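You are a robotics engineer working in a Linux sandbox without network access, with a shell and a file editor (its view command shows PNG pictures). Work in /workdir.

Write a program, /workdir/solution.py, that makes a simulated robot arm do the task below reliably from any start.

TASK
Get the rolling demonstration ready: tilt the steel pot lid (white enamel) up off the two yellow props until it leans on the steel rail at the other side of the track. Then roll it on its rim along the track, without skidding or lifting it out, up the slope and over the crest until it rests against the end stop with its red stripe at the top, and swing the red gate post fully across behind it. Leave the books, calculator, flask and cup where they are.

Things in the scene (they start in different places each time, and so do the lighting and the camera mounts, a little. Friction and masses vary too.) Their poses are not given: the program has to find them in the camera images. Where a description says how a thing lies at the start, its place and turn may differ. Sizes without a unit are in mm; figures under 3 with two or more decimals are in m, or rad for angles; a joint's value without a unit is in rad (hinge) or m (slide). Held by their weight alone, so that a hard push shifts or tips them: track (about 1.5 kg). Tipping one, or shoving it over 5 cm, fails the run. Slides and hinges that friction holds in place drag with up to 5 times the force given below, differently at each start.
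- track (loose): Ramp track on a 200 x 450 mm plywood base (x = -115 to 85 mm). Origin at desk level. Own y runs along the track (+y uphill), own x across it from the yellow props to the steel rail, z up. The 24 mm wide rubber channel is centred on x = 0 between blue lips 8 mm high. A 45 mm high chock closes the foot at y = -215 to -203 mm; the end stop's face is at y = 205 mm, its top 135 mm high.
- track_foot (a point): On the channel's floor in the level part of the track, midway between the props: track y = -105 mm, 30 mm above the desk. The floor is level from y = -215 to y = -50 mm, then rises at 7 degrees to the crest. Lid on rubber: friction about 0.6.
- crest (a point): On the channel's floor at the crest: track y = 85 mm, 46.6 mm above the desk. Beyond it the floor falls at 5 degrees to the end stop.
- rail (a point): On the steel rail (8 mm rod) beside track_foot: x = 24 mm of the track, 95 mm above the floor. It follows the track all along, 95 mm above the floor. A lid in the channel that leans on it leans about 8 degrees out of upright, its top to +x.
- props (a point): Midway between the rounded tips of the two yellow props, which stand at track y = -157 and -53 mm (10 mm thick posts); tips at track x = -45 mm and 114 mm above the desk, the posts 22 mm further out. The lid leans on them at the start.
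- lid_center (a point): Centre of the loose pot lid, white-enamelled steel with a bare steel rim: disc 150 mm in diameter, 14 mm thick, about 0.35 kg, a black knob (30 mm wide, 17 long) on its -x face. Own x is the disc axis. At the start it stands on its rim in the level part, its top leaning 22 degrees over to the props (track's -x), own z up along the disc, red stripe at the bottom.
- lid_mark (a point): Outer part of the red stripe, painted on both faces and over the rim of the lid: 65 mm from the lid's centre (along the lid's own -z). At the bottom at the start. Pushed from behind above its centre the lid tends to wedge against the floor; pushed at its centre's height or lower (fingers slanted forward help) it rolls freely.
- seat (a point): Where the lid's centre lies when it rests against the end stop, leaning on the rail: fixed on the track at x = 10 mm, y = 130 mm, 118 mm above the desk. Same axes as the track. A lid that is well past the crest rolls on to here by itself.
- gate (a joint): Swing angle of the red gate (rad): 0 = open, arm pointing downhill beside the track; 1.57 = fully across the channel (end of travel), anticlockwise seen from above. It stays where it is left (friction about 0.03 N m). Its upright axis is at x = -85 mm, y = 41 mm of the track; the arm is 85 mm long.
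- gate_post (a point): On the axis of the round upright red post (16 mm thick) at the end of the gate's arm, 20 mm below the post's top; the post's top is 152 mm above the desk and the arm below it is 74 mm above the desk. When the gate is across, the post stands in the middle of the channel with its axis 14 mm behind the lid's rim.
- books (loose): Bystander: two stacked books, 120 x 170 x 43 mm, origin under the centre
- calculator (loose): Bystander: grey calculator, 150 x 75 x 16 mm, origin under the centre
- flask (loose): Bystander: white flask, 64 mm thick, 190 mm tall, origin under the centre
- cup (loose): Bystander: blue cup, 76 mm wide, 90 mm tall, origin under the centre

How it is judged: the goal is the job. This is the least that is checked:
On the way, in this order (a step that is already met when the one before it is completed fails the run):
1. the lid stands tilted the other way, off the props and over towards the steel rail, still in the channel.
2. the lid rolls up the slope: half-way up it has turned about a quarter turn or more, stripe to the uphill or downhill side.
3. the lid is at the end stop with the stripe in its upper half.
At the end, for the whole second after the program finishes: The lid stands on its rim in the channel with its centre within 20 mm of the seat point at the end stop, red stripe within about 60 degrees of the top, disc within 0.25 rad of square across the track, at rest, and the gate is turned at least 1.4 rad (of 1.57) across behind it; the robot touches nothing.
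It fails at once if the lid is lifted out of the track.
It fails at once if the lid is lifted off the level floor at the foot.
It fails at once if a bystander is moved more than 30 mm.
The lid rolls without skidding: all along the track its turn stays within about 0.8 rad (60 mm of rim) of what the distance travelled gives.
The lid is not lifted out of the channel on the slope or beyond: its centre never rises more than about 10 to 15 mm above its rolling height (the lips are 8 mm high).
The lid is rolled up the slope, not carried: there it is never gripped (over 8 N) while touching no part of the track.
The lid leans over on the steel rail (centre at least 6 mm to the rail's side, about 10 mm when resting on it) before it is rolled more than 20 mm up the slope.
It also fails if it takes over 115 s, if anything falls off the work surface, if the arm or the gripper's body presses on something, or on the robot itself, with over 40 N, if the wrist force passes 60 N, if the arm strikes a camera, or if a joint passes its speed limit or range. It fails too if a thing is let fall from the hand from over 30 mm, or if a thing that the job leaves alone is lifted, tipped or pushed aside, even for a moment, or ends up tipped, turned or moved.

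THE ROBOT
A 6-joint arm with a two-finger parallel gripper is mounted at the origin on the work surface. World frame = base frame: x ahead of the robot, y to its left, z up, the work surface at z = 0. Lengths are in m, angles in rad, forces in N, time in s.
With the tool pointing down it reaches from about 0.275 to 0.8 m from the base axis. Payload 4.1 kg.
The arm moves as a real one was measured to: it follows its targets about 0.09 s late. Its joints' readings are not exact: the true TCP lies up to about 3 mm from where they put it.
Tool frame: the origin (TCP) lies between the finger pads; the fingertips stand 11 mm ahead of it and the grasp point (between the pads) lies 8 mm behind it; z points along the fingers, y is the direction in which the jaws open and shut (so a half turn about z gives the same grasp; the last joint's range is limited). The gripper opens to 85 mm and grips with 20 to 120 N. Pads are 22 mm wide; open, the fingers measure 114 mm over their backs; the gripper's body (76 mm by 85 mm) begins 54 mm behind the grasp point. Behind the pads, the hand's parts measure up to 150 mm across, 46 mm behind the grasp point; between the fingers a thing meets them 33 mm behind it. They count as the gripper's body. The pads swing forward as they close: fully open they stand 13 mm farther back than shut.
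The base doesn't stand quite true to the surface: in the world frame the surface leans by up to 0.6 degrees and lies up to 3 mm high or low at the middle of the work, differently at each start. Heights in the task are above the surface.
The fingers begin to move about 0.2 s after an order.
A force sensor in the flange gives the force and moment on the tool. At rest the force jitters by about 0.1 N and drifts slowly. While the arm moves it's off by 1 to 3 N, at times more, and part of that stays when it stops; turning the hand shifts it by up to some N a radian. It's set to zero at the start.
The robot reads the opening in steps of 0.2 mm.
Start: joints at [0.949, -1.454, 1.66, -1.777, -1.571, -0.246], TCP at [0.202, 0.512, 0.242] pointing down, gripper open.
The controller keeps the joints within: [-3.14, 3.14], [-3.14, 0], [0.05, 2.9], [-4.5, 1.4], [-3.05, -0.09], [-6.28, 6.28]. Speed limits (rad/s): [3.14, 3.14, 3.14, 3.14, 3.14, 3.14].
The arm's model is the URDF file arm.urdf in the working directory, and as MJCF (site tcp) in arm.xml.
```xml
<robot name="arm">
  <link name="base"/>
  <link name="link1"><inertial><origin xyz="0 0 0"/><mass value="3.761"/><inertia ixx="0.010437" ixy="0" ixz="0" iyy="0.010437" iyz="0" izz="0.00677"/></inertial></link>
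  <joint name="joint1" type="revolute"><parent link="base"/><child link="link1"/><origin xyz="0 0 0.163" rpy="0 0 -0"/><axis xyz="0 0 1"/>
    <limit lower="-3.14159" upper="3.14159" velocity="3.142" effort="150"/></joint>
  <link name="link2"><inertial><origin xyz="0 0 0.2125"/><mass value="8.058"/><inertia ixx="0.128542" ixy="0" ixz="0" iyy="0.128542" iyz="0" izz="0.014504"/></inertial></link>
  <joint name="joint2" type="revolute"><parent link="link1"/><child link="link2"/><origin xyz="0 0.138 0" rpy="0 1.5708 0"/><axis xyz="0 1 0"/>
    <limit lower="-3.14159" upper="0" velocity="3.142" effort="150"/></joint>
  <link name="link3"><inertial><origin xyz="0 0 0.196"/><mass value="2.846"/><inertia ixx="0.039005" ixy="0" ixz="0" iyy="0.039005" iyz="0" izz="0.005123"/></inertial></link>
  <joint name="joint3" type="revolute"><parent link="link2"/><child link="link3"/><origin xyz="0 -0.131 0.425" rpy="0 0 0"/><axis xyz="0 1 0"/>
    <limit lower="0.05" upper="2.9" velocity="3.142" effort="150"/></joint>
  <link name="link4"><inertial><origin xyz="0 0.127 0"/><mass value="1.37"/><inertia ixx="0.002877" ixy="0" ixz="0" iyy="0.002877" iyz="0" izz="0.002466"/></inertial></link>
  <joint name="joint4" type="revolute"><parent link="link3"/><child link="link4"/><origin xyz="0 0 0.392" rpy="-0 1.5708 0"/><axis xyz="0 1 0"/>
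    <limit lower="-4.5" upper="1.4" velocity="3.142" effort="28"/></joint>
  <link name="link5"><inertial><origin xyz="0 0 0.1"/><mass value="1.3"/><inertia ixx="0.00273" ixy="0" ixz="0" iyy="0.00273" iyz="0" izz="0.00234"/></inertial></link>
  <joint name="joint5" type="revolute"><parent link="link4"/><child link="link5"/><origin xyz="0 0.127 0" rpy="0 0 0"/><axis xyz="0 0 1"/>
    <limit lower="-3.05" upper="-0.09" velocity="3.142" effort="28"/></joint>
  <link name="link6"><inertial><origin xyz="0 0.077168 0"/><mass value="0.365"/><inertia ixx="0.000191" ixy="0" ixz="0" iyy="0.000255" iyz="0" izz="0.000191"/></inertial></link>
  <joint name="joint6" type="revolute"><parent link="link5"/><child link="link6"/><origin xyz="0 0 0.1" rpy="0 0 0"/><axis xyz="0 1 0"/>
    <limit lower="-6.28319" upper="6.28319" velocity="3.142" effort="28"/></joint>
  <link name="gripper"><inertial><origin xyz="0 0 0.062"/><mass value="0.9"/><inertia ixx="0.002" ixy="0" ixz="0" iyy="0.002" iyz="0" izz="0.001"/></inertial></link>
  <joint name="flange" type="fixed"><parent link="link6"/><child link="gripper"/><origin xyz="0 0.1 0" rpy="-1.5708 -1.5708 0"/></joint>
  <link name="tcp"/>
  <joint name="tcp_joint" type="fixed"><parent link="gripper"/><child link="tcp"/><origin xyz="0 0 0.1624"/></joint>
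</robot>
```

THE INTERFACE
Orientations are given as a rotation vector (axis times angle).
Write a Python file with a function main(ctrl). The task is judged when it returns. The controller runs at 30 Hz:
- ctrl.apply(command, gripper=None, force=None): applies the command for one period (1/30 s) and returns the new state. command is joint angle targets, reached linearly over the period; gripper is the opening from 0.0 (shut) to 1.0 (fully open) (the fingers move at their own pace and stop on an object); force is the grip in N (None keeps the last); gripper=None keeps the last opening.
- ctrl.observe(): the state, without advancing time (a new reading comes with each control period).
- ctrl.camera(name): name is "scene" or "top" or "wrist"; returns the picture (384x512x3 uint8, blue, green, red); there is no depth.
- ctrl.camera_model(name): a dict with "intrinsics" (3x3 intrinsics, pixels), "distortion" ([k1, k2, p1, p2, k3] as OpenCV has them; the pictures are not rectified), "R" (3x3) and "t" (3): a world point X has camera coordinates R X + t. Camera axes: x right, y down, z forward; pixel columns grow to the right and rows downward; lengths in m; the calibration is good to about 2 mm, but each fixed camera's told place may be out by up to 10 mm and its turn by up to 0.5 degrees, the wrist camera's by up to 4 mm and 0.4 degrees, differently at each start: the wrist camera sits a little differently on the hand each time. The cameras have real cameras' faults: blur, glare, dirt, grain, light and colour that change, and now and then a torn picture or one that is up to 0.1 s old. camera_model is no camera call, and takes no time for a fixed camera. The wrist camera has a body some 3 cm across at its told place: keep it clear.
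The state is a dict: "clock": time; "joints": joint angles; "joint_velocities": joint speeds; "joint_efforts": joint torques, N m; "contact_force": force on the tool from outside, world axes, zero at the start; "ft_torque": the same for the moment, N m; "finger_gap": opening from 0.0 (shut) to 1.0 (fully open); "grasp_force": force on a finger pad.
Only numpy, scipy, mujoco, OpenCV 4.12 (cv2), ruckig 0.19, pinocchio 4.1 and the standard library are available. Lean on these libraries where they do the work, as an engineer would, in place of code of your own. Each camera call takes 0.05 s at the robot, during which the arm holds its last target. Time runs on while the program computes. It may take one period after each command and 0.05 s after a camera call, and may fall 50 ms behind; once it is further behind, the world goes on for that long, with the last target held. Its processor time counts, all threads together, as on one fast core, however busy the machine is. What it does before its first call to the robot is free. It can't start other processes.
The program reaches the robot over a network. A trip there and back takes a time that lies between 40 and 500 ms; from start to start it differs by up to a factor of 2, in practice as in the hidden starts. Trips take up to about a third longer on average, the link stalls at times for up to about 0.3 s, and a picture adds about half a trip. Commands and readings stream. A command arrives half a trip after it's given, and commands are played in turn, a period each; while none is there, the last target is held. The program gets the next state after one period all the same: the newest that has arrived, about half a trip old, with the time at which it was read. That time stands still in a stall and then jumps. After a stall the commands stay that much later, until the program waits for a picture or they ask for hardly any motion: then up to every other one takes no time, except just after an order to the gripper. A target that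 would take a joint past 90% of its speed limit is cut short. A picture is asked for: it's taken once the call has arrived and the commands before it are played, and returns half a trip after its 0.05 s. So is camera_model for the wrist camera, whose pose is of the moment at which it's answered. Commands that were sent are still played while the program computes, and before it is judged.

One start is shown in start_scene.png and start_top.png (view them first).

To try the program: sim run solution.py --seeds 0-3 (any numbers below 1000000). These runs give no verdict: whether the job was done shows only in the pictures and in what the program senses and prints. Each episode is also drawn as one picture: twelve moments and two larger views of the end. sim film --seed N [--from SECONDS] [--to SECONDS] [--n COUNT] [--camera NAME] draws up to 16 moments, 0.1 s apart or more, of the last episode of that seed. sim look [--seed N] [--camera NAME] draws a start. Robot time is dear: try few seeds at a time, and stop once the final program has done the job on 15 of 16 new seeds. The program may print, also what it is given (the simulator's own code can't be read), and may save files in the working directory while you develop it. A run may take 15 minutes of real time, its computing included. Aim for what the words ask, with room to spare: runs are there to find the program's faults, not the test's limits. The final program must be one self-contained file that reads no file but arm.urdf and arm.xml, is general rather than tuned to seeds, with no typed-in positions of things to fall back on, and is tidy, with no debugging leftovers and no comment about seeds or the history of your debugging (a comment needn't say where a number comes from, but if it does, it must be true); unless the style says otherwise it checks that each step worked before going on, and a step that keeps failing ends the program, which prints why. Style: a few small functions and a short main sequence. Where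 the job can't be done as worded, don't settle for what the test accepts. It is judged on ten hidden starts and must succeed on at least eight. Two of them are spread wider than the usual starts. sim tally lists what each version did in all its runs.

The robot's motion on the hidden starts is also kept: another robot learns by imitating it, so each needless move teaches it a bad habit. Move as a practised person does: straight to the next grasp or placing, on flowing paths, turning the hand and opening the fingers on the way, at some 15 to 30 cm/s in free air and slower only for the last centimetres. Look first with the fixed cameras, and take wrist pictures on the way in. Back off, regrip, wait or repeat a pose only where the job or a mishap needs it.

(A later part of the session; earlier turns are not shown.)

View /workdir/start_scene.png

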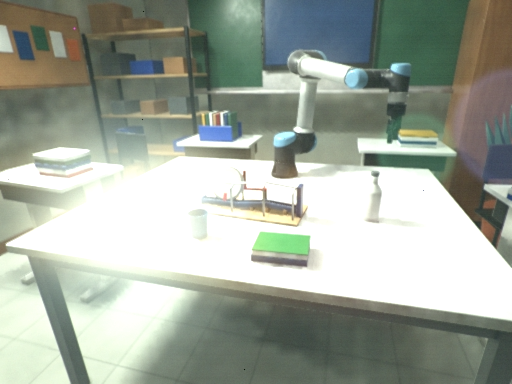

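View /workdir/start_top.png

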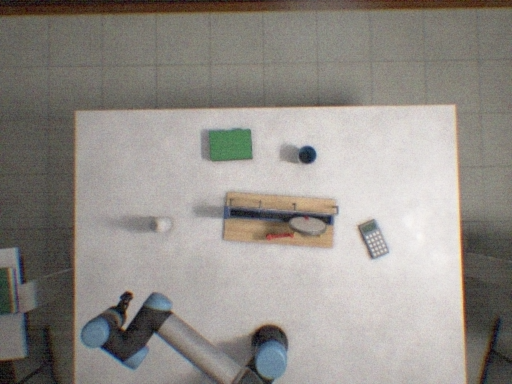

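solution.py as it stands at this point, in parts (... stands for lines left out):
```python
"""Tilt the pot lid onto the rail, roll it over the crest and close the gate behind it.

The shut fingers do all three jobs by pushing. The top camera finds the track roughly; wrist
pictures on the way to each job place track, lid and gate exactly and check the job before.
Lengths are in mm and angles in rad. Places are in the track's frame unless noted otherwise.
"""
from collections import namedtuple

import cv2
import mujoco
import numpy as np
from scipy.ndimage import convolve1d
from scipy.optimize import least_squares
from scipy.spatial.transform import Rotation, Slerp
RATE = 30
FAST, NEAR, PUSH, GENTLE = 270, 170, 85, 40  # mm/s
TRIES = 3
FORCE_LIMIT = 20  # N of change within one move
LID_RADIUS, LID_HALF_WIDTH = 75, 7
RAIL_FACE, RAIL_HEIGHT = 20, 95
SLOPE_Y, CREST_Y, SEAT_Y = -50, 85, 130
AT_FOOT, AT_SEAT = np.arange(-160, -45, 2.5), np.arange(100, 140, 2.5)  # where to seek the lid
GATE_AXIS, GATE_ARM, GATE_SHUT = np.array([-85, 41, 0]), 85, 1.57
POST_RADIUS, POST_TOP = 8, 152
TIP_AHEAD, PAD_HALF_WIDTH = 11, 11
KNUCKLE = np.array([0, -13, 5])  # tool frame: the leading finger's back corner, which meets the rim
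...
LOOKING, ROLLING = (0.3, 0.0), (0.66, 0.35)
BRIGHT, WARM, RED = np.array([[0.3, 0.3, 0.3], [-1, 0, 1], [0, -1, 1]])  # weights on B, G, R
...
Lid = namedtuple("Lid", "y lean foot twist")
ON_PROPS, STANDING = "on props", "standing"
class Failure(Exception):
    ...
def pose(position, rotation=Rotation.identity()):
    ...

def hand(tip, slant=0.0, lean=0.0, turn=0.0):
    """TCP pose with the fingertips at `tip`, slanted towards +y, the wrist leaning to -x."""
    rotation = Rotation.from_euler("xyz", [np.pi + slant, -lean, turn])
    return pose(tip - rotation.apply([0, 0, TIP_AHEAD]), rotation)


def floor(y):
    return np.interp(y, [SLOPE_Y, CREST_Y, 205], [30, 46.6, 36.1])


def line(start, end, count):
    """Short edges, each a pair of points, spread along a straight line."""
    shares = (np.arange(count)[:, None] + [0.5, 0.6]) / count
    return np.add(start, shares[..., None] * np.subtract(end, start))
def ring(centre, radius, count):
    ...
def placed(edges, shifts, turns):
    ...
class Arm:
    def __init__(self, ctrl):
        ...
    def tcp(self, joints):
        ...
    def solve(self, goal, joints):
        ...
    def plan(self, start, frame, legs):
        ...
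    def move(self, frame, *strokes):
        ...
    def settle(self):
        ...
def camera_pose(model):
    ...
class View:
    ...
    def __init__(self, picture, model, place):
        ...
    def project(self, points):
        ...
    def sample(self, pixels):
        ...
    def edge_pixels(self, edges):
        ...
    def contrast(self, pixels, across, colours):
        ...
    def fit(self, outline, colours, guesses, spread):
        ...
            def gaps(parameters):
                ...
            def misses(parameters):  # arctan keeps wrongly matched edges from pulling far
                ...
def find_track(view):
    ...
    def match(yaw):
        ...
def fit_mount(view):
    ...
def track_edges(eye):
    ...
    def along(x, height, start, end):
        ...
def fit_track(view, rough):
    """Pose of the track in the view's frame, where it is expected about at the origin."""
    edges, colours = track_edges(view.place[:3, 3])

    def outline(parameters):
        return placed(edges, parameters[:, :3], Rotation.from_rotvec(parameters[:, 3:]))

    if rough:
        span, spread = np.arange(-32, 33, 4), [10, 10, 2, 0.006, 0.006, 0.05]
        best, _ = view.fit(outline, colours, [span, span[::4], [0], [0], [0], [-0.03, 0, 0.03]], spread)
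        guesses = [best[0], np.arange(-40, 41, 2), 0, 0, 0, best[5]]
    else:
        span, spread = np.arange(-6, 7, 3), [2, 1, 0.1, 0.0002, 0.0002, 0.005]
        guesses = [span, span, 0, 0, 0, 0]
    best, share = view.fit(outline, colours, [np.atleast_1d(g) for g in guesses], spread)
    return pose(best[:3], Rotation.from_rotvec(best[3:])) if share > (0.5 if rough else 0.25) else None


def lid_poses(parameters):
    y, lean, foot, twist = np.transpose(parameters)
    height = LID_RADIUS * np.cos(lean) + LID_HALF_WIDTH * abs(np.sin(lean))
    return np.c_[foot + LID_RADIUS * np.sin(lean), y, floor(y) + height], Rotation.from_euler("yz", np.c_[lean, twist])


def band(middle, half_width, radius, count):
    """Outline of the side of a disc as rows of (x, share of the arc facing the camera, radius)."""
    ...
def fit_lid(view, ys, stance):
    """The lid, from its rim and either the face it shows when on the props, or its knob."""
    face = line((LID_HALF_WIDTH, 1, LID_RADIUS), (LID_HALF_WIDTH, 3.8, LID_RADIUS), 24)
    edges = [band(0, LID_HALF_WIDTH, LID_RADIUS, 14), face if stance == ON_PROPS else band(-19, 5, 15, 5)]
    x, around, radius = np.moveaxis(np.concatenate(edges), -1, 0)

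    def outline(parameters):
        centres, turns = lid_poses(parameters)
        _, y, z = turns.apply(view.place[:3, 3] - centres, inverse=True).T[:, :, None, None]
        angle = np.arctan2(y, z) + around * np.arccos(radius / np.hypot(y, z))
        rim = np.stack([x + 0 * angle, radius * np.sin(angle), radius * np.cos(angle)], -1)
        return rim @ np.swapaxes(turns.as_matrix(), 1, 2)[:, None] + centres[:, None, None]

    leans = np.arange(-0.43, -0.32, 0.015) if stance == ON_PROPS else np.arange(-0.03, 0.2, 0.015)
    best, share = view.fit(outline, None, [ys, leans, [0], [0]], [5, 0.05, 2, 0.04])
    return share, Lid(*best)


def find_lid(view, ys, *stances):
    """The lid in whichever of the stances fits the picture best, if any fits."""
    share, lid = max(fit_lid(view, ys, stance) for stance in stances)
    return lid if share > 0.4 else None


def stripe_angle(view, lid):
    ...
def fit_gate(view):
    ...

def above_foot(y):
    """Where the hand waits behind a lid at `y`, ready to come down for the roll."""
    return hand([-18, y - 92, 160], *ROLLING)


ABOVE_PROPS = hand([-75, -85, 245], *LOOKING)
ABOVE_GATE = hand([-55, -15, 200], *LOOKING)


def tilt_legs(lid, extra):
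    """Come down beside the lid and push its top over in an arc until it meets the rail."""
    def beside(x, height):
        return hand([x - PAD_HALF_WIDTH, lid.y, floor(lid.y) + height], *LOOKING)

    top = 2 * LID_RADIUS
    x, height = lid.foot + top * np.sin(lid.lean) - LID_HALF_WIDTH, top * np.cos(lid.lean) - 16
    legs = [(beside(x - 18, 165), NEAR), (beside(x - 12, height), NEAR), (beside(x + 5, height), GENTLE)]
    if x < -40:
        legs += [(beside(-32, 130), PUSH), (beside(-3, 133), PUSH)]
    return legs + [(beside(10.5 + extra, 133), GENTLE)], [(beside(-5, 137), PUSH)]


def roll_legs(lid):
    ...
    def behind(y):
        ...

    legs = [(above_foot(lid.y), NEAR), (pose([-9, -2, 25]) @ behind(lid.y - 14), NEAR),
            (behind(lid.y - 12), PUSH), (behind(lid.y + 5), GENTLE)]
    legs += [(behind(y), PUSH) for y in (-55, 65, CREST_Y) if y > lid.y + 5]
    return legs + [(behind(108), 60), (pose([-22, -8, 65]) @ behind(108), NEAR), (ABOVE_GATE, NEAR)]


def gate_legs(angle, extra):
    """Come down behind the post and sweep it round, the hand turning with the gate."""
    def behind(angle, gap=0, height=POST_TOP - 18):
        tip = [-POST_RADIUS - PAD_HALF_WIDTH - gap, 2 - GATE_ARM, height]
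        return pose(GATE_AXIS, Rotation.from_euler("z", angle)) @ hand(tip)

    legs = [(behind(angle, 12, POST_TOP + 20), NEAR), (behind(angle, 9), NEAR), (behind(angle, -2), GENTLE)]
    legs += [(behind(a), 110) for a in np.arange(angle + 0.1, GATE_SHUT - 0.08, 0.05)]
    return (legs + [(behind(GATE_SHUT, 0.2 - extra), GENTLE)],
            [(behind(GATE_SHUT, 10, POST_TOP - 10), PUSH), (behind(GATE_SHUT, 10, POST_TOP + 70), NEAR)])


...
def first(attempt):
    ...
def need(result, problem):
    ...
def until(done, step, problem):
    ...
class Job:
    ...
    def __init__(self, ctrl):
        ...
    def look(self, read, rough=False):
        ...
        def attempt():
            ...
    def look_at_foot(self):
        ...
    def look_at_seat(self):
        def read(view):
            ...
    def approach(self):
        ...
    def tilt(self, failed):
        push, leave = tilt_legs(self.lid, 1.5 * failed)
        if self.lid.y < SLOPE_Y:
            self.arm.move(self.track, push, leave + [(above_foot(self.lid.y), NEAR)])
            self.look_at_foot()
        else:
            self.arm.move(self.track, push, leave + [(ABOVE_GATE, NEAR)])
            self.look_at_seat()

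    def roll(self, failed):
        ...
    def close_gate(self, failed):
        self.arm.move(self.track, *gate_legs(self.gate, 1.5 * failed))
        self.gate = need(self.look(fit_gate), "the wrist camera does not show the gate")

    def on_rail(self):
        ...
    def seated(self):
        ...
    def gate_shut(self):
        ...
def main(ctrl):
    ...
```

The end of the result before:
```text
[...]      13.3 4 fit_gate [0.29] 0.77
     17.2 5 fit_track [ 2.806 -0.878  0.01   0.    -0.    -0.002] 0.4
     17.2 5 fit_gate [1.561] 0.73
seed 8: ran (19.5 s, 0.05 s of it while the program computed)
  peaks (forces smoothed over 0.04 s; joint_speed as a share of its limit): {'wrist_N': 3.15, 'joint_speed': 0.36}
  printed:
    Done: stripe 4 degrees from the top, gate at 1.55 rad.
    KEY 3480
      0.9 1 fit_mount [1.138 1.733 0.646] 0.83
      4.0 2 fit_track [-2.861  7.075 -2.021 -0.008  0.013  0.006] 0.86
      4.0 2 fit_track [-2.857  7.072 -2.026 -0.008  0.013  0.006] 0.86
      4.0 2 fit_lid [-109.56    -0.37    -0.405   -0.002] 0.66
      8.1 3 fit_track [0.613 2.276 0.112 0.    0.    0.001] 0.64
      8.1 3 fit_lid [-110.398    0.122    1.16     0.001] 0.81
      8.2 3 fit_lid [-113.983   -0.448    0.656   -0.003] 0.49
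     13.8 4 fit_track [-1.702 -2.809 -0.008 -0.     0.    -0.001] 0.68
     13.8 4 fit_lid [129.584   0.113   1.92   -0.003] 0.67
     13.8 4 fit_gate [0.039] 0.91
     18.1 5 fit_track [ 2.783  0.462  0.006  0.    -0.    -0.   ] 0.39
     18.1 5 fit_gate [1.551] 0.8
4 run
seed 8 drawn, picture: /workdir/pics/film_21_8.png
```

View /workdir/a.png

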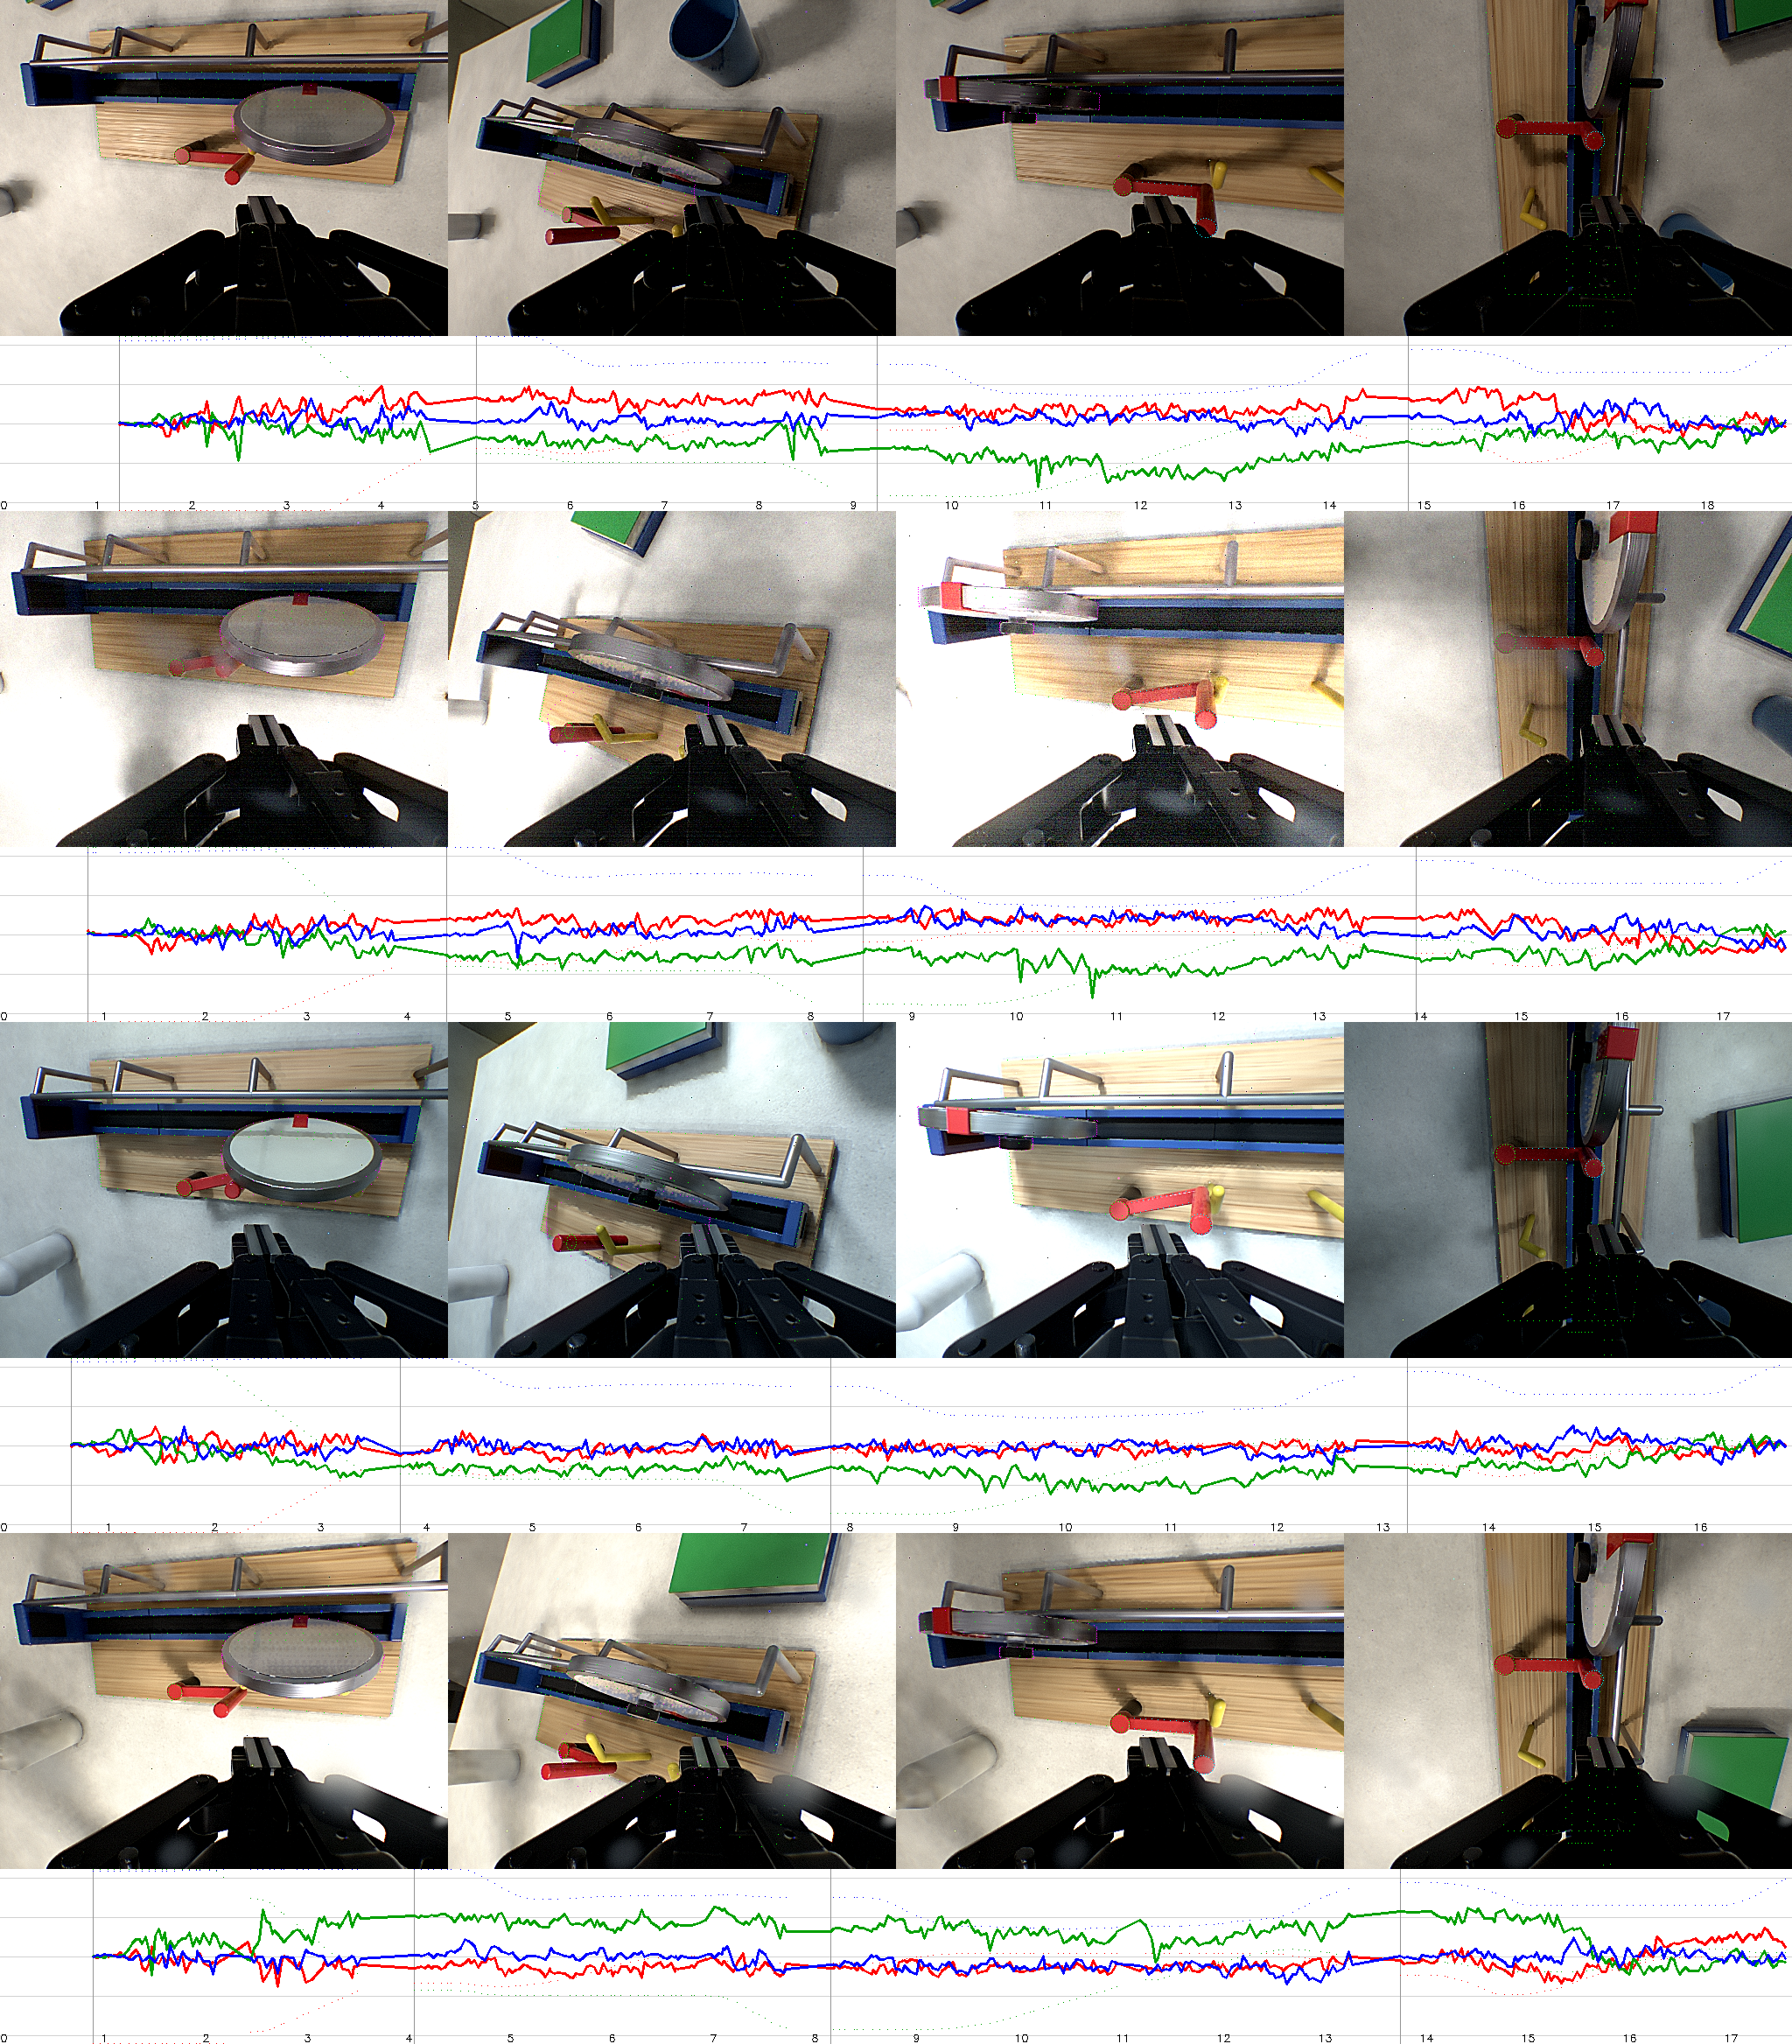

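```bash
cd /workdir; python - <<'E'
s=open('solution.py').read()
s=s.replace('''    """The lid in whichever of the stances fits the picture best, if any fits."""
    share, lid = max(fit_lid(view, ys, stance) for stance in stances)
    return lid if share > 0.4 else None
''','''    """The lid in the first of the stances that fits well, or else in the best that fits at all."""
    fits = []
    for stance in stances:
        fits.append(fit_lid(view, ys, stance))
        if fits[-1][0] > 0.55:
            break
    share, lid = max(fits)
    return lid if share > 0.4 else None
''')
s=s.replace("hand([-55, -15, 200]","hand([-65, -15, 200]").replace("0.2 - extra","-extra")
s=s.replace("from collections import namedtuple\n","from collections import namedtuple\n")
s=s.replace('''def lid_poses(parameters):
    y, lean''','''def lid_poses(parameters):
    """Centres and attitudes of the lid for rows of `Lid` values."""
    y, lean''').replace('''    return np.c_[foot + LID_RADIUS * np.sin(lean), y, floor(y) + height], Rotation.from_euler("yz", np.c_[lean, twist])''','''    centres = np.c_[foot + LID_RADIUS * np.sin(lean), y, floor(y) + height]
    return centres, Rotation.from_euler("yz", np.c_[lean, twist])''')
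s=s.replace('''    """The lid, from its rim and either the face it shows when on the props, or its knob."""''','''    """Share of edges found, and the lid: from its rim and either its face (on props) or its knob."""''')
s=s.replace('''    """Come down beside the lid and push its top over in an arc until it meets the rail."""''','''    """Two strokes: come down beside the lid and push its top over to the rail; then let go."""''').replace('''    """Come down behind the post and sweep it round, the hand turning with the gate."""''','''    """Two strokes: sweep the post round from behind, turning the hand with it; then lift away."""''')
s=s.replace("def tilt_legs(","def tilt_strokes(").replace("= tilt_legs(","= tilt_strokes(").replace("gate_legs(","gate_strokes(")
s=s.replace("def floor(y):\n",'def floor(y):\n    """Height of the channel\'s floor above the desk."""\n')
s=s.replace('''    if rough:
        span, spread''','''    if rough:  # the long edges settle x and yaw first; y is then searched on its own
        span, spread''')
open('solution.py','w').write(s)
E
cat > t8.py <<'E'
import solution as S, numpy as np, itertools
from scipy.spatial.transform import Rotation as Rot
q0=np.array([0.949,-1.454,1.66,-1.777,-1.571,-0.246])
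class C:
    def observe(s): return {'joints':q0}
arm=S.Arm(C()); lo=np.array([-3.14,-3.14,.05,-4.5,-3.05,-6.28]); hi=np.array([3.14,0,2.9,1.4,-.09,6.28])
l=S.Lid(-105,-.38,0,0); a,b=S.tilt_strokes(l,0)
for x in (420,480,600,720,780):
  r=[]
  for y,yaw in itertools.product((-200,0,200),(-.55,0,.55)):
    T=S.pose([x,y,0],Rot.from_euler('z',yaw)); P=[q0]
    try:
        for legs in [[(S.ABOVE_PROPS,270)],a,b+[(S.above_foot(-105),170)],S.roll_legs(l),*S.gate_strokes(.1,0)]: P.extend(arm.plan(P[-1],T,legs))
        P=np.array(P); r.append(f'{min((P-lo).min(),(hi-P).min()):.2f}/{abs(np.diff(P,axis=0)).max()*30:.1f}')
    except S.Failure: r.append('FAIL')
  print(x,*r)
E
python t8.py; cat solution.py; awk 'length>115' solution.py
```

```text
420 0.58/1.2 0.70/1.1 0.75/1.2 0.25/1.6 0.54/1.1 0.63/1.0 0.02/2.9 0.39/1.4 0.64/1.0
480 0.68/1.1 0.79/1.0 0.62/1.3 0.36/1.5 0.66/1.1 0.76/1.1 0.13/2.1 0.54/1.3 0.77/1.1
600 0.75/1.2 0.77/1.1 FAIL 0.62/1.7 0.75/1.1 0.67/1.1 0.39/2.0 0.75/1.3 0.78/1.1
720 0.75/1.3 0.51/1.1 FAIL 0.76/1.7 0.75/1.1 FAIL 0.71/1.9 0.75/1.3 0.50/1.1
780 0.63/1.4 FAIL FAIL 0.76/1.7 0.70/1.1 FAIL 0.59/1.9 0.63/1.3 FAIL
"""Tilt the pot lid onto the rail, roll it over the crest and close the gate behind it.

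The shut fingers do all three jobs by pushing. The top camera finds the track roughly; wrist
pictures on the way to each job place track, lid and gate exactly and check the job before.
Lengths are in mm and angles in rad. Places are in the track's frame unless noted otherwise.
"""
from collections import namedtuple

import cv2
import mujoco
import numpy as np
from scipy.ndimage import convolve1d
from scipy.optimize import least_squares
from scipy.spatial.transform import Rotation, Slerp

RATE = 30
FAST, NEAR, PUSH, GENTLE = 270, 170, 85, 40  # mm/s
TRIES = 3
FORCE_LIMIT = 20  # N of change within one move

LID_RADIUS, LID_HALF_WIDTH = 75, 7
RAIL_FACE, RAIL_HEIGHT = 20, 95
SLOPE_Y, CREST_Y, SEAT_Y = -50, 85, 130
AT_FOOT, AT_SEAT = np.arange(-160, -45, 2.5), np.arange(100, 140, 2.5)  # where to seek the lid
GATE_AXIS, GATE_ARM, GATE_SHUT = np.array([-85, 41, 0]), 85, 1.57
POST_RADIUS, POST_TOP = 8, 152
TIP_AHEAD, PAD_HALF_WIDTH = 11, 11
KNUCKLE = np.array([0, -13, 5])  # tool frame: the leading finger's back corner, which meets the rim

# Hand attitudes (slant, lean). The rolling one keeps the hand between the rail and the props.
LOOKING, ROLLING = (0.3, 0.0), (0.66, 0.35)

BRIGHT, WARM, RED = np.array([[0.3, 0.3, 0.3], [-1, 0, 1], [0, -1, 1]])  # weights on B, G, R

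# The lid's place along the track, its lean to +x, the x of its foot and its twist about z.
Lid = namedtuple("Lid", "y lean foot twist")
ON_PROPS, STANDING = "on props", "standing"


class Failure(Exception):
    """The job cannot go on."""


# ---------------------------------------------------------------- geometry

def pose(position, rotation=Rotation.identity()):
    matrix = np.eye(4)
    matrix[:3, :3], matrix[:3, 3] = rotation.as_matrix(), position
    return matrix


def hand(tip, slant=0.0, lean=0.0, turn=0.0):
    """TCP pose with the fingertips at `tip`, slanted towards +y, the wrist leaning to -x."""
    rotation = Rotation.from_euler("xyz", [np.pi + slant, -lean, turn])
    return pose(tip - rotation.apply([0, 0, TIP_AHEAD]), rotation)


def floor(y):
    """Height of the channel's floor above the desk."""
    return np.interp(y, [SLOPE_Y, CREST_Y, 205], [30, 46.6, 36.1])


def line(start, end, count):
    """Short edges, each a pair of points, spread along a straight line."""
    shares = (np.arange(count)[:, None] + [0.5, 0.6]) / count
    return np.add(start, shares[..., None] * np.subtract(end, start))


def ring(centre, radius, count):
    """Short edges anticlockwise around a level circle."""
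    angle = np.linspace(0, 2 * np.pi, count, endpoint=False)[:, None] + [0, 0.01]
    return centre + radius * np.stack([np.cos(angle), np.sin(angle), 0 * angle], -1)


def placed(edges, shifts, turns):
    """`edges` at each of several poses."""
    moved = edges.reshape(-1, 3) @ np.swapaxes(turns.as_matrix(), 1, 2) + shifts[:, None]
    return moved.reshape(-1, *edges.shape)


# ---------------------------------------------------------------- arm

class Arm:
    def __init__(self, ctrl):
        self.model = mujoco.MjModel.from_xml_path("arm.xml")
        self.data = mujoco.MjData(self.model)
        self.ctrl = ctrl
        self.target = np.array(ctrl.observe()["joints"])

    def tcp(self, joints):
        self.data.qpos[:] = joints
        mujoco.mj_kinematics(self.model, self.data)
        matrix = np.eye(4)
        matrix[:3, :3] = self.data.site_xmat[0].reshape(3, 3)
        matrix[:3, 3] = 1000 * self.data.site_xpos[0]
        return matrix

    def solve(self, goal, joints):
        """Inverse kinematics by Newton steps from nearby `joints`."""
        jacobian, turn, quat = np.zeros((6, 6)), np.zeros(3), np.zeros(4)
        for _ in range(20):
            now = self.tcp(joints)
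            mujoco.mju_mat2Quat(quat, (goal[:3, :3] @ now[:3, :3].T).ravel())
            mujoco.mju_quat2Vel(turn, quat, 1)
            error = np.r_[(goal[:3, 3] - now[:3, 3]) / 1000, turn]
            if np.abs(error).max() < 5e-5:
                return joints
            mujoco.mj_comPos(self.model, self.data)
            mujoco.mj_jacSite(self.model, self.data, jacobian[:3], jacobian[3:], 0)
            joints = joints + np.linalg.solve(jacobian, error)
        raise Failure("the track is out of the arm's reach")

    def plan(self, start, frame, legs):
        """Joint targets through (pose, speed) legs, with corners and speed changes rounded."""
        poses = np.array([self.tcp(start)] + [frame @ goal for goal, _ in legs])
        turns = Rotation.from_matrix(poses[:, :3, :3])
        travel = np.linalg.norm(np.diff(poses[:, :3, 3], axis=0), axis=1) / [v for _, v in legs]
        turning = (turns[1:] * turns[:-1].inv()).magnitude() / 1.2
        knots = np.r_[0, np.cumsum(np.maximum(travel, turning) + 1e-6)]
        times = np.linspace(0, knots[-1], int(knots[-1] * RATE) + 2)
        goals = np.tile(np.eye(4), (len(times), 1, 1))
        goals[:, :3, :3] = Slerp(knots, turns)(times).as_matrix()
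        goals[:, :3, 3] = np.transpose([np.interp(times, knots, p) for p in poses[:, :3, 3].T])
        path = [start]
        for goal in goals[1:]:
            path.append(self.solve(goal, path[-1]))
        window = np.hanning(15)[1:-1]
        path = np.pad(path, ((6, 6), (0, 0)), "edge")
        return convolve1d(path, window / window.sum(), axis=0, mode="nearest")[1:]

    def move(self, frame, *strokes):
        """Flow through each stroke's legs, fingers shut. If the hand is blocked, go back."""
        path = [self.target]
        for legs in strokes:
            path.extend(self.plan(path[-1], frame, legs))
        unloaded = np.array(self.ctrl.observe()["contact_force"])
        for step in range(1, len(path)):
            force = self.ctrl.apply(path[step], gripper=0.0)["contact_force"]
            if np.linalg.norm(force - unloaded) > FORCE_LIMIT:
                print("The hand met something; going back.")
                for joints in path[step::-1]:
                    self.ctrl.apply(joints)
                return
        self.target = path[-1]

    def settle(self):
        """Let the arm catch up, so that even a slightly old picture shows it at its target."""
        for _ in range(4):
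            self.ctrl.apply(self.target)


# ---------------------------------------------------------------- vision

def camera_pose(model):
    rotation = Rotation.from_matrix(model["R"]).inv()
    return pose(-1000 * rotation.apply(model["t"]), rotation)


class View:
    """A picture with its camera; `place` is the camera's pose in the frame of interest."""

    def __init__(self, picture, model, place):
        gain = 200 / max(np.percentile(picture[::4, ::4], 85), 50)
        self.picture = cv2.GaussianBlur((gain * picture).astype(np.float32), (0, 0), 0.8)
        self.model, self.place = model, place

    def project(self, points):
        local = (points - self.place[:3, 3]) @ self.place[:3, :3]
        depth = np.maximum(local[..., 2], 1)
        x, y = local[..., 0] / depth, local[..., 1] / depth
        k1, k2, p1, p2, k3 = self.model["distortion"]
        r2 = np.minimum(x * x + y * y, 1.5)
        radial = 1 + r2 * (k1 + r2 * (k2 + r2 * k3))
        u = x * radial + 2 * p1 * x * y + p2 * (r2 + 2 * x * x)
        v = y * radial + 2 * p2 * x * y + p1 * (r2 + 2 * y * y)
        lens = self.model["intrinsics"]
        return np.stack([lens[0, 0] * u + lens[0, 2], lens[1, 1] * v + lens[1, 2]], -1)

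    def sample(self, pixels):
        """Colours at a 2-D array of pixels; NaN outside the picture."""
        return cv2.remap(self.picture, pixels.astype(np.float32), None, cv2.INTER_LINEAR,
                         borderValue=(np.nan,) * 3)

    def edge_pixels(self, edges):
        """Where short edges lie in the picture, and the unit normals to their left."""
        ends = self.project(edges)
        du, dv = np.moveaxis(ends[..., 1, :] - ends[..., 0, :], -1, 0)
        return ends[..., 0, :], np.stack([dv, -du], -1) / (np.hypot(du, dv)[..., None] + 1e-9)

    def contrast(self, pixels, across, colours):
        """Step across each edge in its expected colour, or in any colour if none is given."""
        left, right = self.sample(pixels + across), self.sample(pixels - across)
        step = np.nan_to_num((left - right) / ((left + right)[..., 1:2] / 2 + 60))
        return np.linalg.norm(step, axis=-1) / 2 if colours is None else (step * colours).sum(-1)

    def fit(self, outline, colours, guesses, spread):
        """Fit `outline(parameters)` to the picture; also returns the share of its edges found.

        `guesses` lists the values to try for each parameter, and `spread` how far each is
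        then likely to be from the best of them.
        """
        grid = np.stack(np.meshgrid(*guesses), -1).reshape(-1, len(guesses))
        pixels, normals = self.edge_pixels(outline(grid))
        best = guess = grid[np.tanh(self.contrast(pixels, 2.5 * normals, colours) / 0.3).sum(1).argmax()]
        for reach in (5, 3, 2):
            pixels, normals = self.edge_pixels(outline(best[None])[0])
            shifts = np.linspace(-reach, reach, 21)
            steps = self.contrast(pixels + shifts[:, None, None] * normals, normals, colours)
            seen = pixels + shifts[steps.argmax(0), None] * normals
            weight = np.clip(steps.max(0) / 0.15, 0, 1)

            def gaps(parameters):
                return ((self.project(outline(parameters[None])[0, :, 0]) - seen) * normals).sum(1)

            def misses(parameters):  # arctan keeps wrongly matched edges from pulling far
                return np.r_[weight * np.arctan(gaps(parameters) / 1.5) * 1.5, (parameters - guess) / spread]

            best = least_squares(misses, best, x_scale=spread, max_nfev=5).x
        return best, np.mean((abs(gaps(best)) < 1.5) & (weight > 0.3))


def find_track(view):
    """Rough world pose of the track: warm plywood with a cold stripe, on a plan of the desk."""
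    cell, half = 8, 34
    xs, ys = np.arange(50, 1150, cell), np.arange(-700, 700, cell)
    desk = np.stack(np.meshgrid(xs, ys, [20], indexing="ij"), -1)[:, :, 0]
    colours = view.sample(view.project(desk))
    warmth = colours @ WARM / (colours.sum(-1) + 30)
    plan = np.clip(np.nan_to_num(warmth - np.nanmedian(warmth)), -0.12, 0.12).astype(np.float32)
    u, v = np.mgrid[-half:half + 1, -half:half + 1] * cell

    def match(yaw):
        x, y = u * np.cos(yaw) + v * np.sin(yaw), v * np.cos(yaw) - u * np.sin(yaw)
        board = (abs(x + 15) < 100) & (abs(y) < 225)
        lid = np.hypot((x + 30) / 32, (y + 105) / LID_RADIUS) < 1
        template = (board * ~lid * np.where(abs(x) < 22, -1, 1)).astype(np.float32)
        _, score, _, (j, i) = cv2.minMaxLoc(cv2.matchTemplate(plan, template, cv2.TM_CCOEFF_NORMED))
        return score, xs[i + half], ys[j + half], yaw

    yaw = max(map(match, np.radians(np.arange(-180, 180, 8))))[3]
    score, x, y, yaw = max(map(match, yaw + np.radians(np.arange(-6, 7, 1.5))))
    return pose([x, y, 0], Rotation.from_euler("z", yaw)) if score > 0.5 else None


def fit_mount(view):
    """The wrist camera's true pose on the hand, from the outline of the open pads."""
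    pad = np.array([(10, 49, -5.3), (10, 43, -5.3), (8, 42.5, -5.3), (-10, 42.5, -5.3),
                    (-12, 42.5, -8), (-12, 42.5, -23)])
    ends = np.concatenate([pad[::-1], pad * [1, -1, 1]]).reshape(-1, 2, 3)
    edges = np.concatenate([line(start, end, 8) for start, end in ends])
    span = np.arange(-4.5, 5, 1.5)
    shift, share = view.fit(lambda p: edges - p[:, None, None], BRIGHT, [span, span, span[1::2]], [3, 3, 3])
    return pose(shift) @ view.place if share > 0.5 else None


def track_edges(eye):
    """The track's edges as seen from `eye`, and the colour that is stronger to the left of each."""
    def along(x, height, start, end):
        edges = line((x, start, height), (x, end, height), 20)
        edges[..., 2] += floor(edges[..., 1])
        return edges

    x, y = eye[:2]
    far, near, foot = (0 if side_shows else 10 for side_shows in (x > 85, x < -115, y < -225))
    parts = [
        (line((85, -225, far), (85, 225, far), 20), WARM),  # base
        (line((-115, 225, near), (-115, -225, near), 20), WARM),
        (line((-115, -225, foot), (85, -225, foot), 20), WARM),
        (line((-35, 225, 10), (-115, 225, 10), 16), WARM),
        (along(20, -6 if x > 20 else 8, 190, -200), WARM),  # lips
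        (along(-20, -6 if x < -20 else 8, -200, 190), WARM),
        (along(12, 0 if x < 12 else 8, -200, 190), WARM),
        (along(-12, 0 if x > -12 else 8, 190, -200), WARM),
        (along(RAIL_FACE + 8, RAIL_HEIGHT, 190, -200), WARM),  # rail
        (along(RAIL_FACE, RAIL_HEIGHT, -200, 190), WARM),
        (line((-22, 221, 135), (22, 221, 135), 12), BRIGHT),  # end stop
        (line((19, -215, 45), (-19, -215, 45), 8), WARM),  # chock
        (ring(GATE_AXIS + [0, 0, 74], 10, 20), RED),  # gate hub
    ]
    return np.concatenate([e for e, _ in parts]), np.concatenate([[c] * len(e) for e, c in parts])


def fit_track(view, rough):
    """Pose of the track in the view's frame, where it is expected about at the origin."""
    edges, colours = track_edges(view.place[:3, 3])

    def outline(parameters):
        return placed(edges, parameters[:, :3], Rotation.from_rotvec(parameters[:, 3:]))

    if rough:  # the long edges settle x and yaw first; y is then searched on its own
        span, spread = np.arange(-32, 33, 4), [10, 10, 2, 0.006, 0.006, 0.05]
        best, _ = view.fit(outline, colours, [span, span[::4], [0], [0], [0], [-0.03, 0, 0.03]], spread)
        guesses = [best[0], np.arange(-40, 41, 2), 0, 0, 0, best[5]]
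    else:
        span, spread = np.arange(-6, 7, 3), [2, 1, 0.1, 0.0002, 0.0002, 0.005]
        guesses = [span, span, 0, 0, 0, 0]
    best, share = view.fit(outline, colours, [np.atleast_1d(g) for g in guesses], spread)
    return pose(best[:3], Rotation.from_rotvec(best[3:])) if share > (0.5 if rough else 0.25) else None


def lid_poses(parameters):
    """Centres and attitudes of the lid for rows of `Lid` values."""
    y, lean, foot, twist = np.transpose(parameters)
    height = LID_RADIUS * np.cos(lean) + LID_HALF_WIDTH * abs(np.sin(lean))
    centres = np.c_[foot + LID_RADIUS * np.sin(lean), y, floor(y) + height]
    return centres, Rotation.from_euler("yz", np.c_[lean, twist])


def band(middle, half_width, radius, count):
    """Outline of the side of a disc as rows of (x, share of the arc facing the camera, radius)."""
    left, right = middle - half_width, middle + half_width
    return np.concatenate([line((x, -1, radius), (x, 1, radius), count) for x in (left, right)]
                          + [line((left, end, radius), (right, end, radius), 8) for end in (-1, 1)])


def fit_lid(view, ys, stance):
    """Share of edges found, and the lid: from its rim and either its face (on props) or its knob."""
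    face = line((LID_HALF_WIDTH, 1, LID_RADIUS), (LID_HALF_WIDTH, 3.8, LID_RADIUS), 24)
    edges = [band(0, LID_HALF_WIDTH, LID_RADIUS, 14), face if stance == ON_PROPS else band(-19, 5, 15, 5)]
    x, around, radius = np.moveaxis(np.concatenate(edges), -1, 0)

    def outline(parameters):
        centres, turns = lid_poses(parameters)
        _, y, z = turns.apply(view.place[:3, 3] - centres, inverse=True).T[:, :, None, None]
        angle = np.arctan2(y, z) + around * np.arccos(radius / np.hypot(y, z))
        rim = np.stack([x + 0 * angle, radius * np.sin(angle), radius * np.cos(angle)], -1)
        return rim @ np.swapaxes(turns.as_matrix(), 1, 2)[:, None] + centres[:, None, None]

    leans = np.arange(-0.43, -0.32, 0.015) if stance == ON_PROPS else np.arange(-0.03, 0.2, 0.015)
    best, share = view.fit(outline, None, [ys, leans, [0], [0]], [5, 0.05, 2, 0.04])
    return share, Lid(*best)


def find_lid(view, ys, *stances):
    """The lid in the first of the stances that fits well, or else in the best that fits at all."""
    fits = []
    for stance in stances:
        fits.append(fit_lid(view, ys, stance))
        if fits[-1][0] > 0.55:
            break
    share, lid = max(fits)
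    return lid if share > 0.4 else None


def stripe_angle(view, lid):
    """How far the red stripe is from the top of the rim; None if it does not show."""
    angles = np.linspace(-1.3, 0.7, 80)
    centre, turn = lid_poses([lid])
    rim = centre + turn.apply(LID_RADIUS * np.c_[0 * angles, np.sin(angles), np.cos(angles)])
    colours = view.sample(view.project(rim)[None])[0]
    redness = np.nan_to_num(colours @ RED / (colours.sum(-1) + 30))
    red = redness - np.median(redness) > 0.08
    return np.median(angles[red]) if red.sum() >= 3 else None


def fit_gate(view):
    """The gate's angle, from the top of its post and the sides of its arm."""
    edges = np.concatenate([ring(np.array([0, -GATE_ARM, POST_TOP]), POST_RADIUS - 0.5, 24),
                            line((6, -75, 72), (6, -12, 72), 10), line((-6, -12, 72), (-6, -75, 72), 10)])
    (angle,), share = view.fit(lambda p: placed(edges, GATE_AXIS[None], Rotation.from_euler("z", p)),
                               RED, [np.arange(-0.3, 1.7, 0.02)], [0.1])
    return angle if share > 0.25 else None


# ---------------------------------------------------------------- paths

def above_foot(y):
    """Where the hand waits behind a lid at `y`, ready to come down for the roll."""
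    return hand([-18, y - 92, 160], *ROLLING)


ABOVE_PROPS = hand([-75, -85, 245], *LOOKING)
ABOVE_GATE = hand([-65, -15, 200], *LOOKING)


def tilt_strokes(lid, extra):
    """Two strokes: come down beside the lid and push its top over to the rail; then let go."""
    def beside(x, height):
        return hand([x - PAD_HALF_WIDTH, lid.y, floor(lid.y) + height], *LOOKING)

    top = 2 * LID_RADIUS
    x, height = lid.foot + top * np.sin(lid.lean) - LID_HALF_WIDTH, top * np.cos(lid.lean) - 16
    legs = [(beside(x - 18, 165), NEAR), (beside(x - 12, height), NEAR), (beside(x + 5, height), GENTLE)]
    if x < -40:
        legs += [(beside(-32, 130), PUSH), (beside(-3, 133), PUSH)]
    return legs + [(beside(10.5 + extra, 133), GENTLE)], [(beside(-5, 137), PUSH)]


def roll_legs(lid):
    """Push the rim from behind, below the centre, until the lid runs on beyond the crest."""
    def behind(y):
        # On the rail's half of the rim the finger's friction does not pull the lid upright.
        below = np.interp(y, [-90, -55, 65, 100], [0.21, 0.33, 0.33, 0.07])
        contact = [5, y - LID_RADIUS * np.cos(below), floor(y) + LID_RADIUS * (1 - np.sin(below))]
        attitude = Rotation.from_matrix(hand(np.zeros(3), *ROLLING)[:3, :3])
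        return pose(contact - attitude.apply(KNUCKLE), attitude)

    legs = [(above_foot(lid.y), NEAR), (pose([-9, -2, 25]) @ behind(lid.y - 14), NEAR),
            (behind(lid.y - 12), PUSH), (behind(lid.y + 5), GENTLE)]
    legs += [(behind(y), PUSH) for y in (-55, 65, CREST_Y) if y > lid.y + 5]
    return legs + [(behind(108), 60), (pose([-22, -8, 65]) @ behind(108), NEAR), (ABOVE_GATE, NEAR)]


def gate_strokes(angle, extra):
    """Two strokes: sweep the post round from behind, turning the hand with it; then lift away."""
    def behind(angle, gap=0, height=POST_TOP - 18):
        tip = [-POST_RADIUS - PAD_HALF_WIDTH - gap, 2 - GATE_ARM, height]
        return pose(GATE_AXIS, Rotation.from_euler("z", angle)) @ hand(tip)

    legs = [(behind(angle, 12, POST_TOP + 20), NEAR), (behind(angle, 9), NEAR), (behind(angle, -2), GENTLE)]
    legs += [(behind(a), 110) for a in np.arange(angle + 0.1, GATE_SHUT - 0.08, 0.05)]
    return (legs + [(behind(GATE_SHUT, -extra), GENTLE)],
            [(behind(GATE_SHUT, 10, POST_TOP - 10), PUSH), (behind(GATE_SHUT, 10, POST_TOP + 70), NEAR)])


# ---------------------------------------------------------------- the job

def first(attempt):
    """The first result of `attempt()` that is not None, if a few tries give one."""
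    return next((result for result in (attempt() for _ in range(TRIES)) if result is not None), None)


def need(result, problem):
    if result is None:
        raise Failure(problem)
    return result


def until(done, step, problem):
    """Do `step(number of failed tries)` until `done()` holds."""
    for failed in range(TRIES):
        if done():
            return
        step(failed)
    if not done():
        raise Failure(problem)


class Job:
    """The steps, and what the last pictures showed of the track, the lid and the gate."""

    def __init__(self, ctrl):
        self.ctrl, self.arm = ctrl, Arm(ctrl)
        top, self.wrist = ctrl.camera_model("top"), ctrl.camera_model("wrist")
        self.track = need(first(lambda: find_track(View(ctrl.camera("top"), top, camera_pose(top)))),
                          "the top camera does not show the track")
        told = np.linalg.inv(self.arm.tcp(self.arm.target)) @ camera_pose(self.wrist)
        seen = first(lambda: fit_mount(View(ctrl.camera("wrist"), self.wrist, told)))
        self.mount = told if seen is None else seen
        self.lid = self.gate = self.stripe = None

    def look(self, read, rough=False):
        """Correct the track's pose from a wrist picture and return what `read` finds in it."""
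        def attempt():
            place = np.linalg.inv(self.track) @ self.arm.tcp(self.arm.target) @ self.mount
            view = View(self.ctrl.camera("wrist"), self.wrist, place)
            shift = fit_track(view, rough)
            if shift is None:
                return None
            self.track, view.place = self.track @ shift, np.linalg.inv(shift) @ place
            return read(view)

        self.arm.settle()
        return first(attempt)

    def look_at_foot(self):
        self.lid = need(self.look(lambda view: find_lid(view, AT_FOOT, STANDING, ON_PROPS)),
                        "the lid is not standing at the foot of the track")

    def look_at_seat(self):
        def read(view):
            lid, gate = find_lid(view, AT_SEAT, STANDING), fit_gate(view)
            stripe = lid and stripe_angle(view, lid)
            return None if stripe is None or gate is None else (lid, gate, stripe)

        self.lid, self.gate, self.stripe = self.look(read) or (None, None, None)

    def approach(self):
        self.arm.move(self.track, [(ABOVE_PROPS, FAST)])
        self.lid = need(self.look(lambda view: find_lid(view, AT_FOOT, ON_PROPS), rough=True),
                        "the wrist camera does not show the lid on its props")

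    def tilt(self, failed):
        push, leave = tilt_strokes(self.lid, 1.5 * failed)
        if self.lid.y < SLOPE_Y:
            self.arm.move(self.track, push, leave + [(above_foot(self.lid.y), NEAR)])
            self.look_at_foot()
        else:
            self.arm.move(self.track, push, leave + [(ABOVE_GATE, NEAR)])
            self.look_at_seat()

    def roll(self, failed):
        if failed:
            self.arm.move(self.track, [(pose([0, 0, 40]) @ above_foot(AT_FOOT.mean()), NEAR)])
            self.look_at_foot()
            until(self.on_rail, self.tilt, "the lid does not stay on the rail")
        self.arm.move(self.track, roll_legs(self.lid))
        self.look_at_seat()

    def close_gate(self, failed):
        self.arm.move(self.track, *gate_strokes(self.gate, 1.5 * failed))
        self.gate = need(self.look(fit_gate), "the wrist camera does not show the gate")

    def on_rail(self):
        lid = need(self.lid, "the lid is no longer where it was")
        reach = lid.foot + LID_HALF_WIDTH + RAIL_HEIGHT * np.tan(lid.lean) + LID_RADIUS * abs(lid.twist)
        return reach > RAIL_FACE - 5

    def seated(self):
        return self.stripe is not None and abs(self.stripe) < 1 and abs(self.lid.y - SEAT_Y) < 10

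    def gate_shut(self):
        return self.gate > GATE_SHUT - 0.07


def main(ctrl):
    try:
        job = Job(ctrl)
        job.approach()
        until(job.on_rail, job.tilt, "the lid does not stay on the rail")
        until(job.seated, job.roll, "the lid is not at the end stop with its stripe up")
        until(job.on_rail, job.tilt, "the lid at the end stop does not lean on the rail")
        until(job.gate_shut, job.close_gate, "the gate does not close")
        print(f"Done: stripe {np.degrees(job.stripe):.0f} degrees from the top, gate at {job.gate:.2f} rad.")
    except Failure as failure:
        print(f"Stopped: {failure}.")
```

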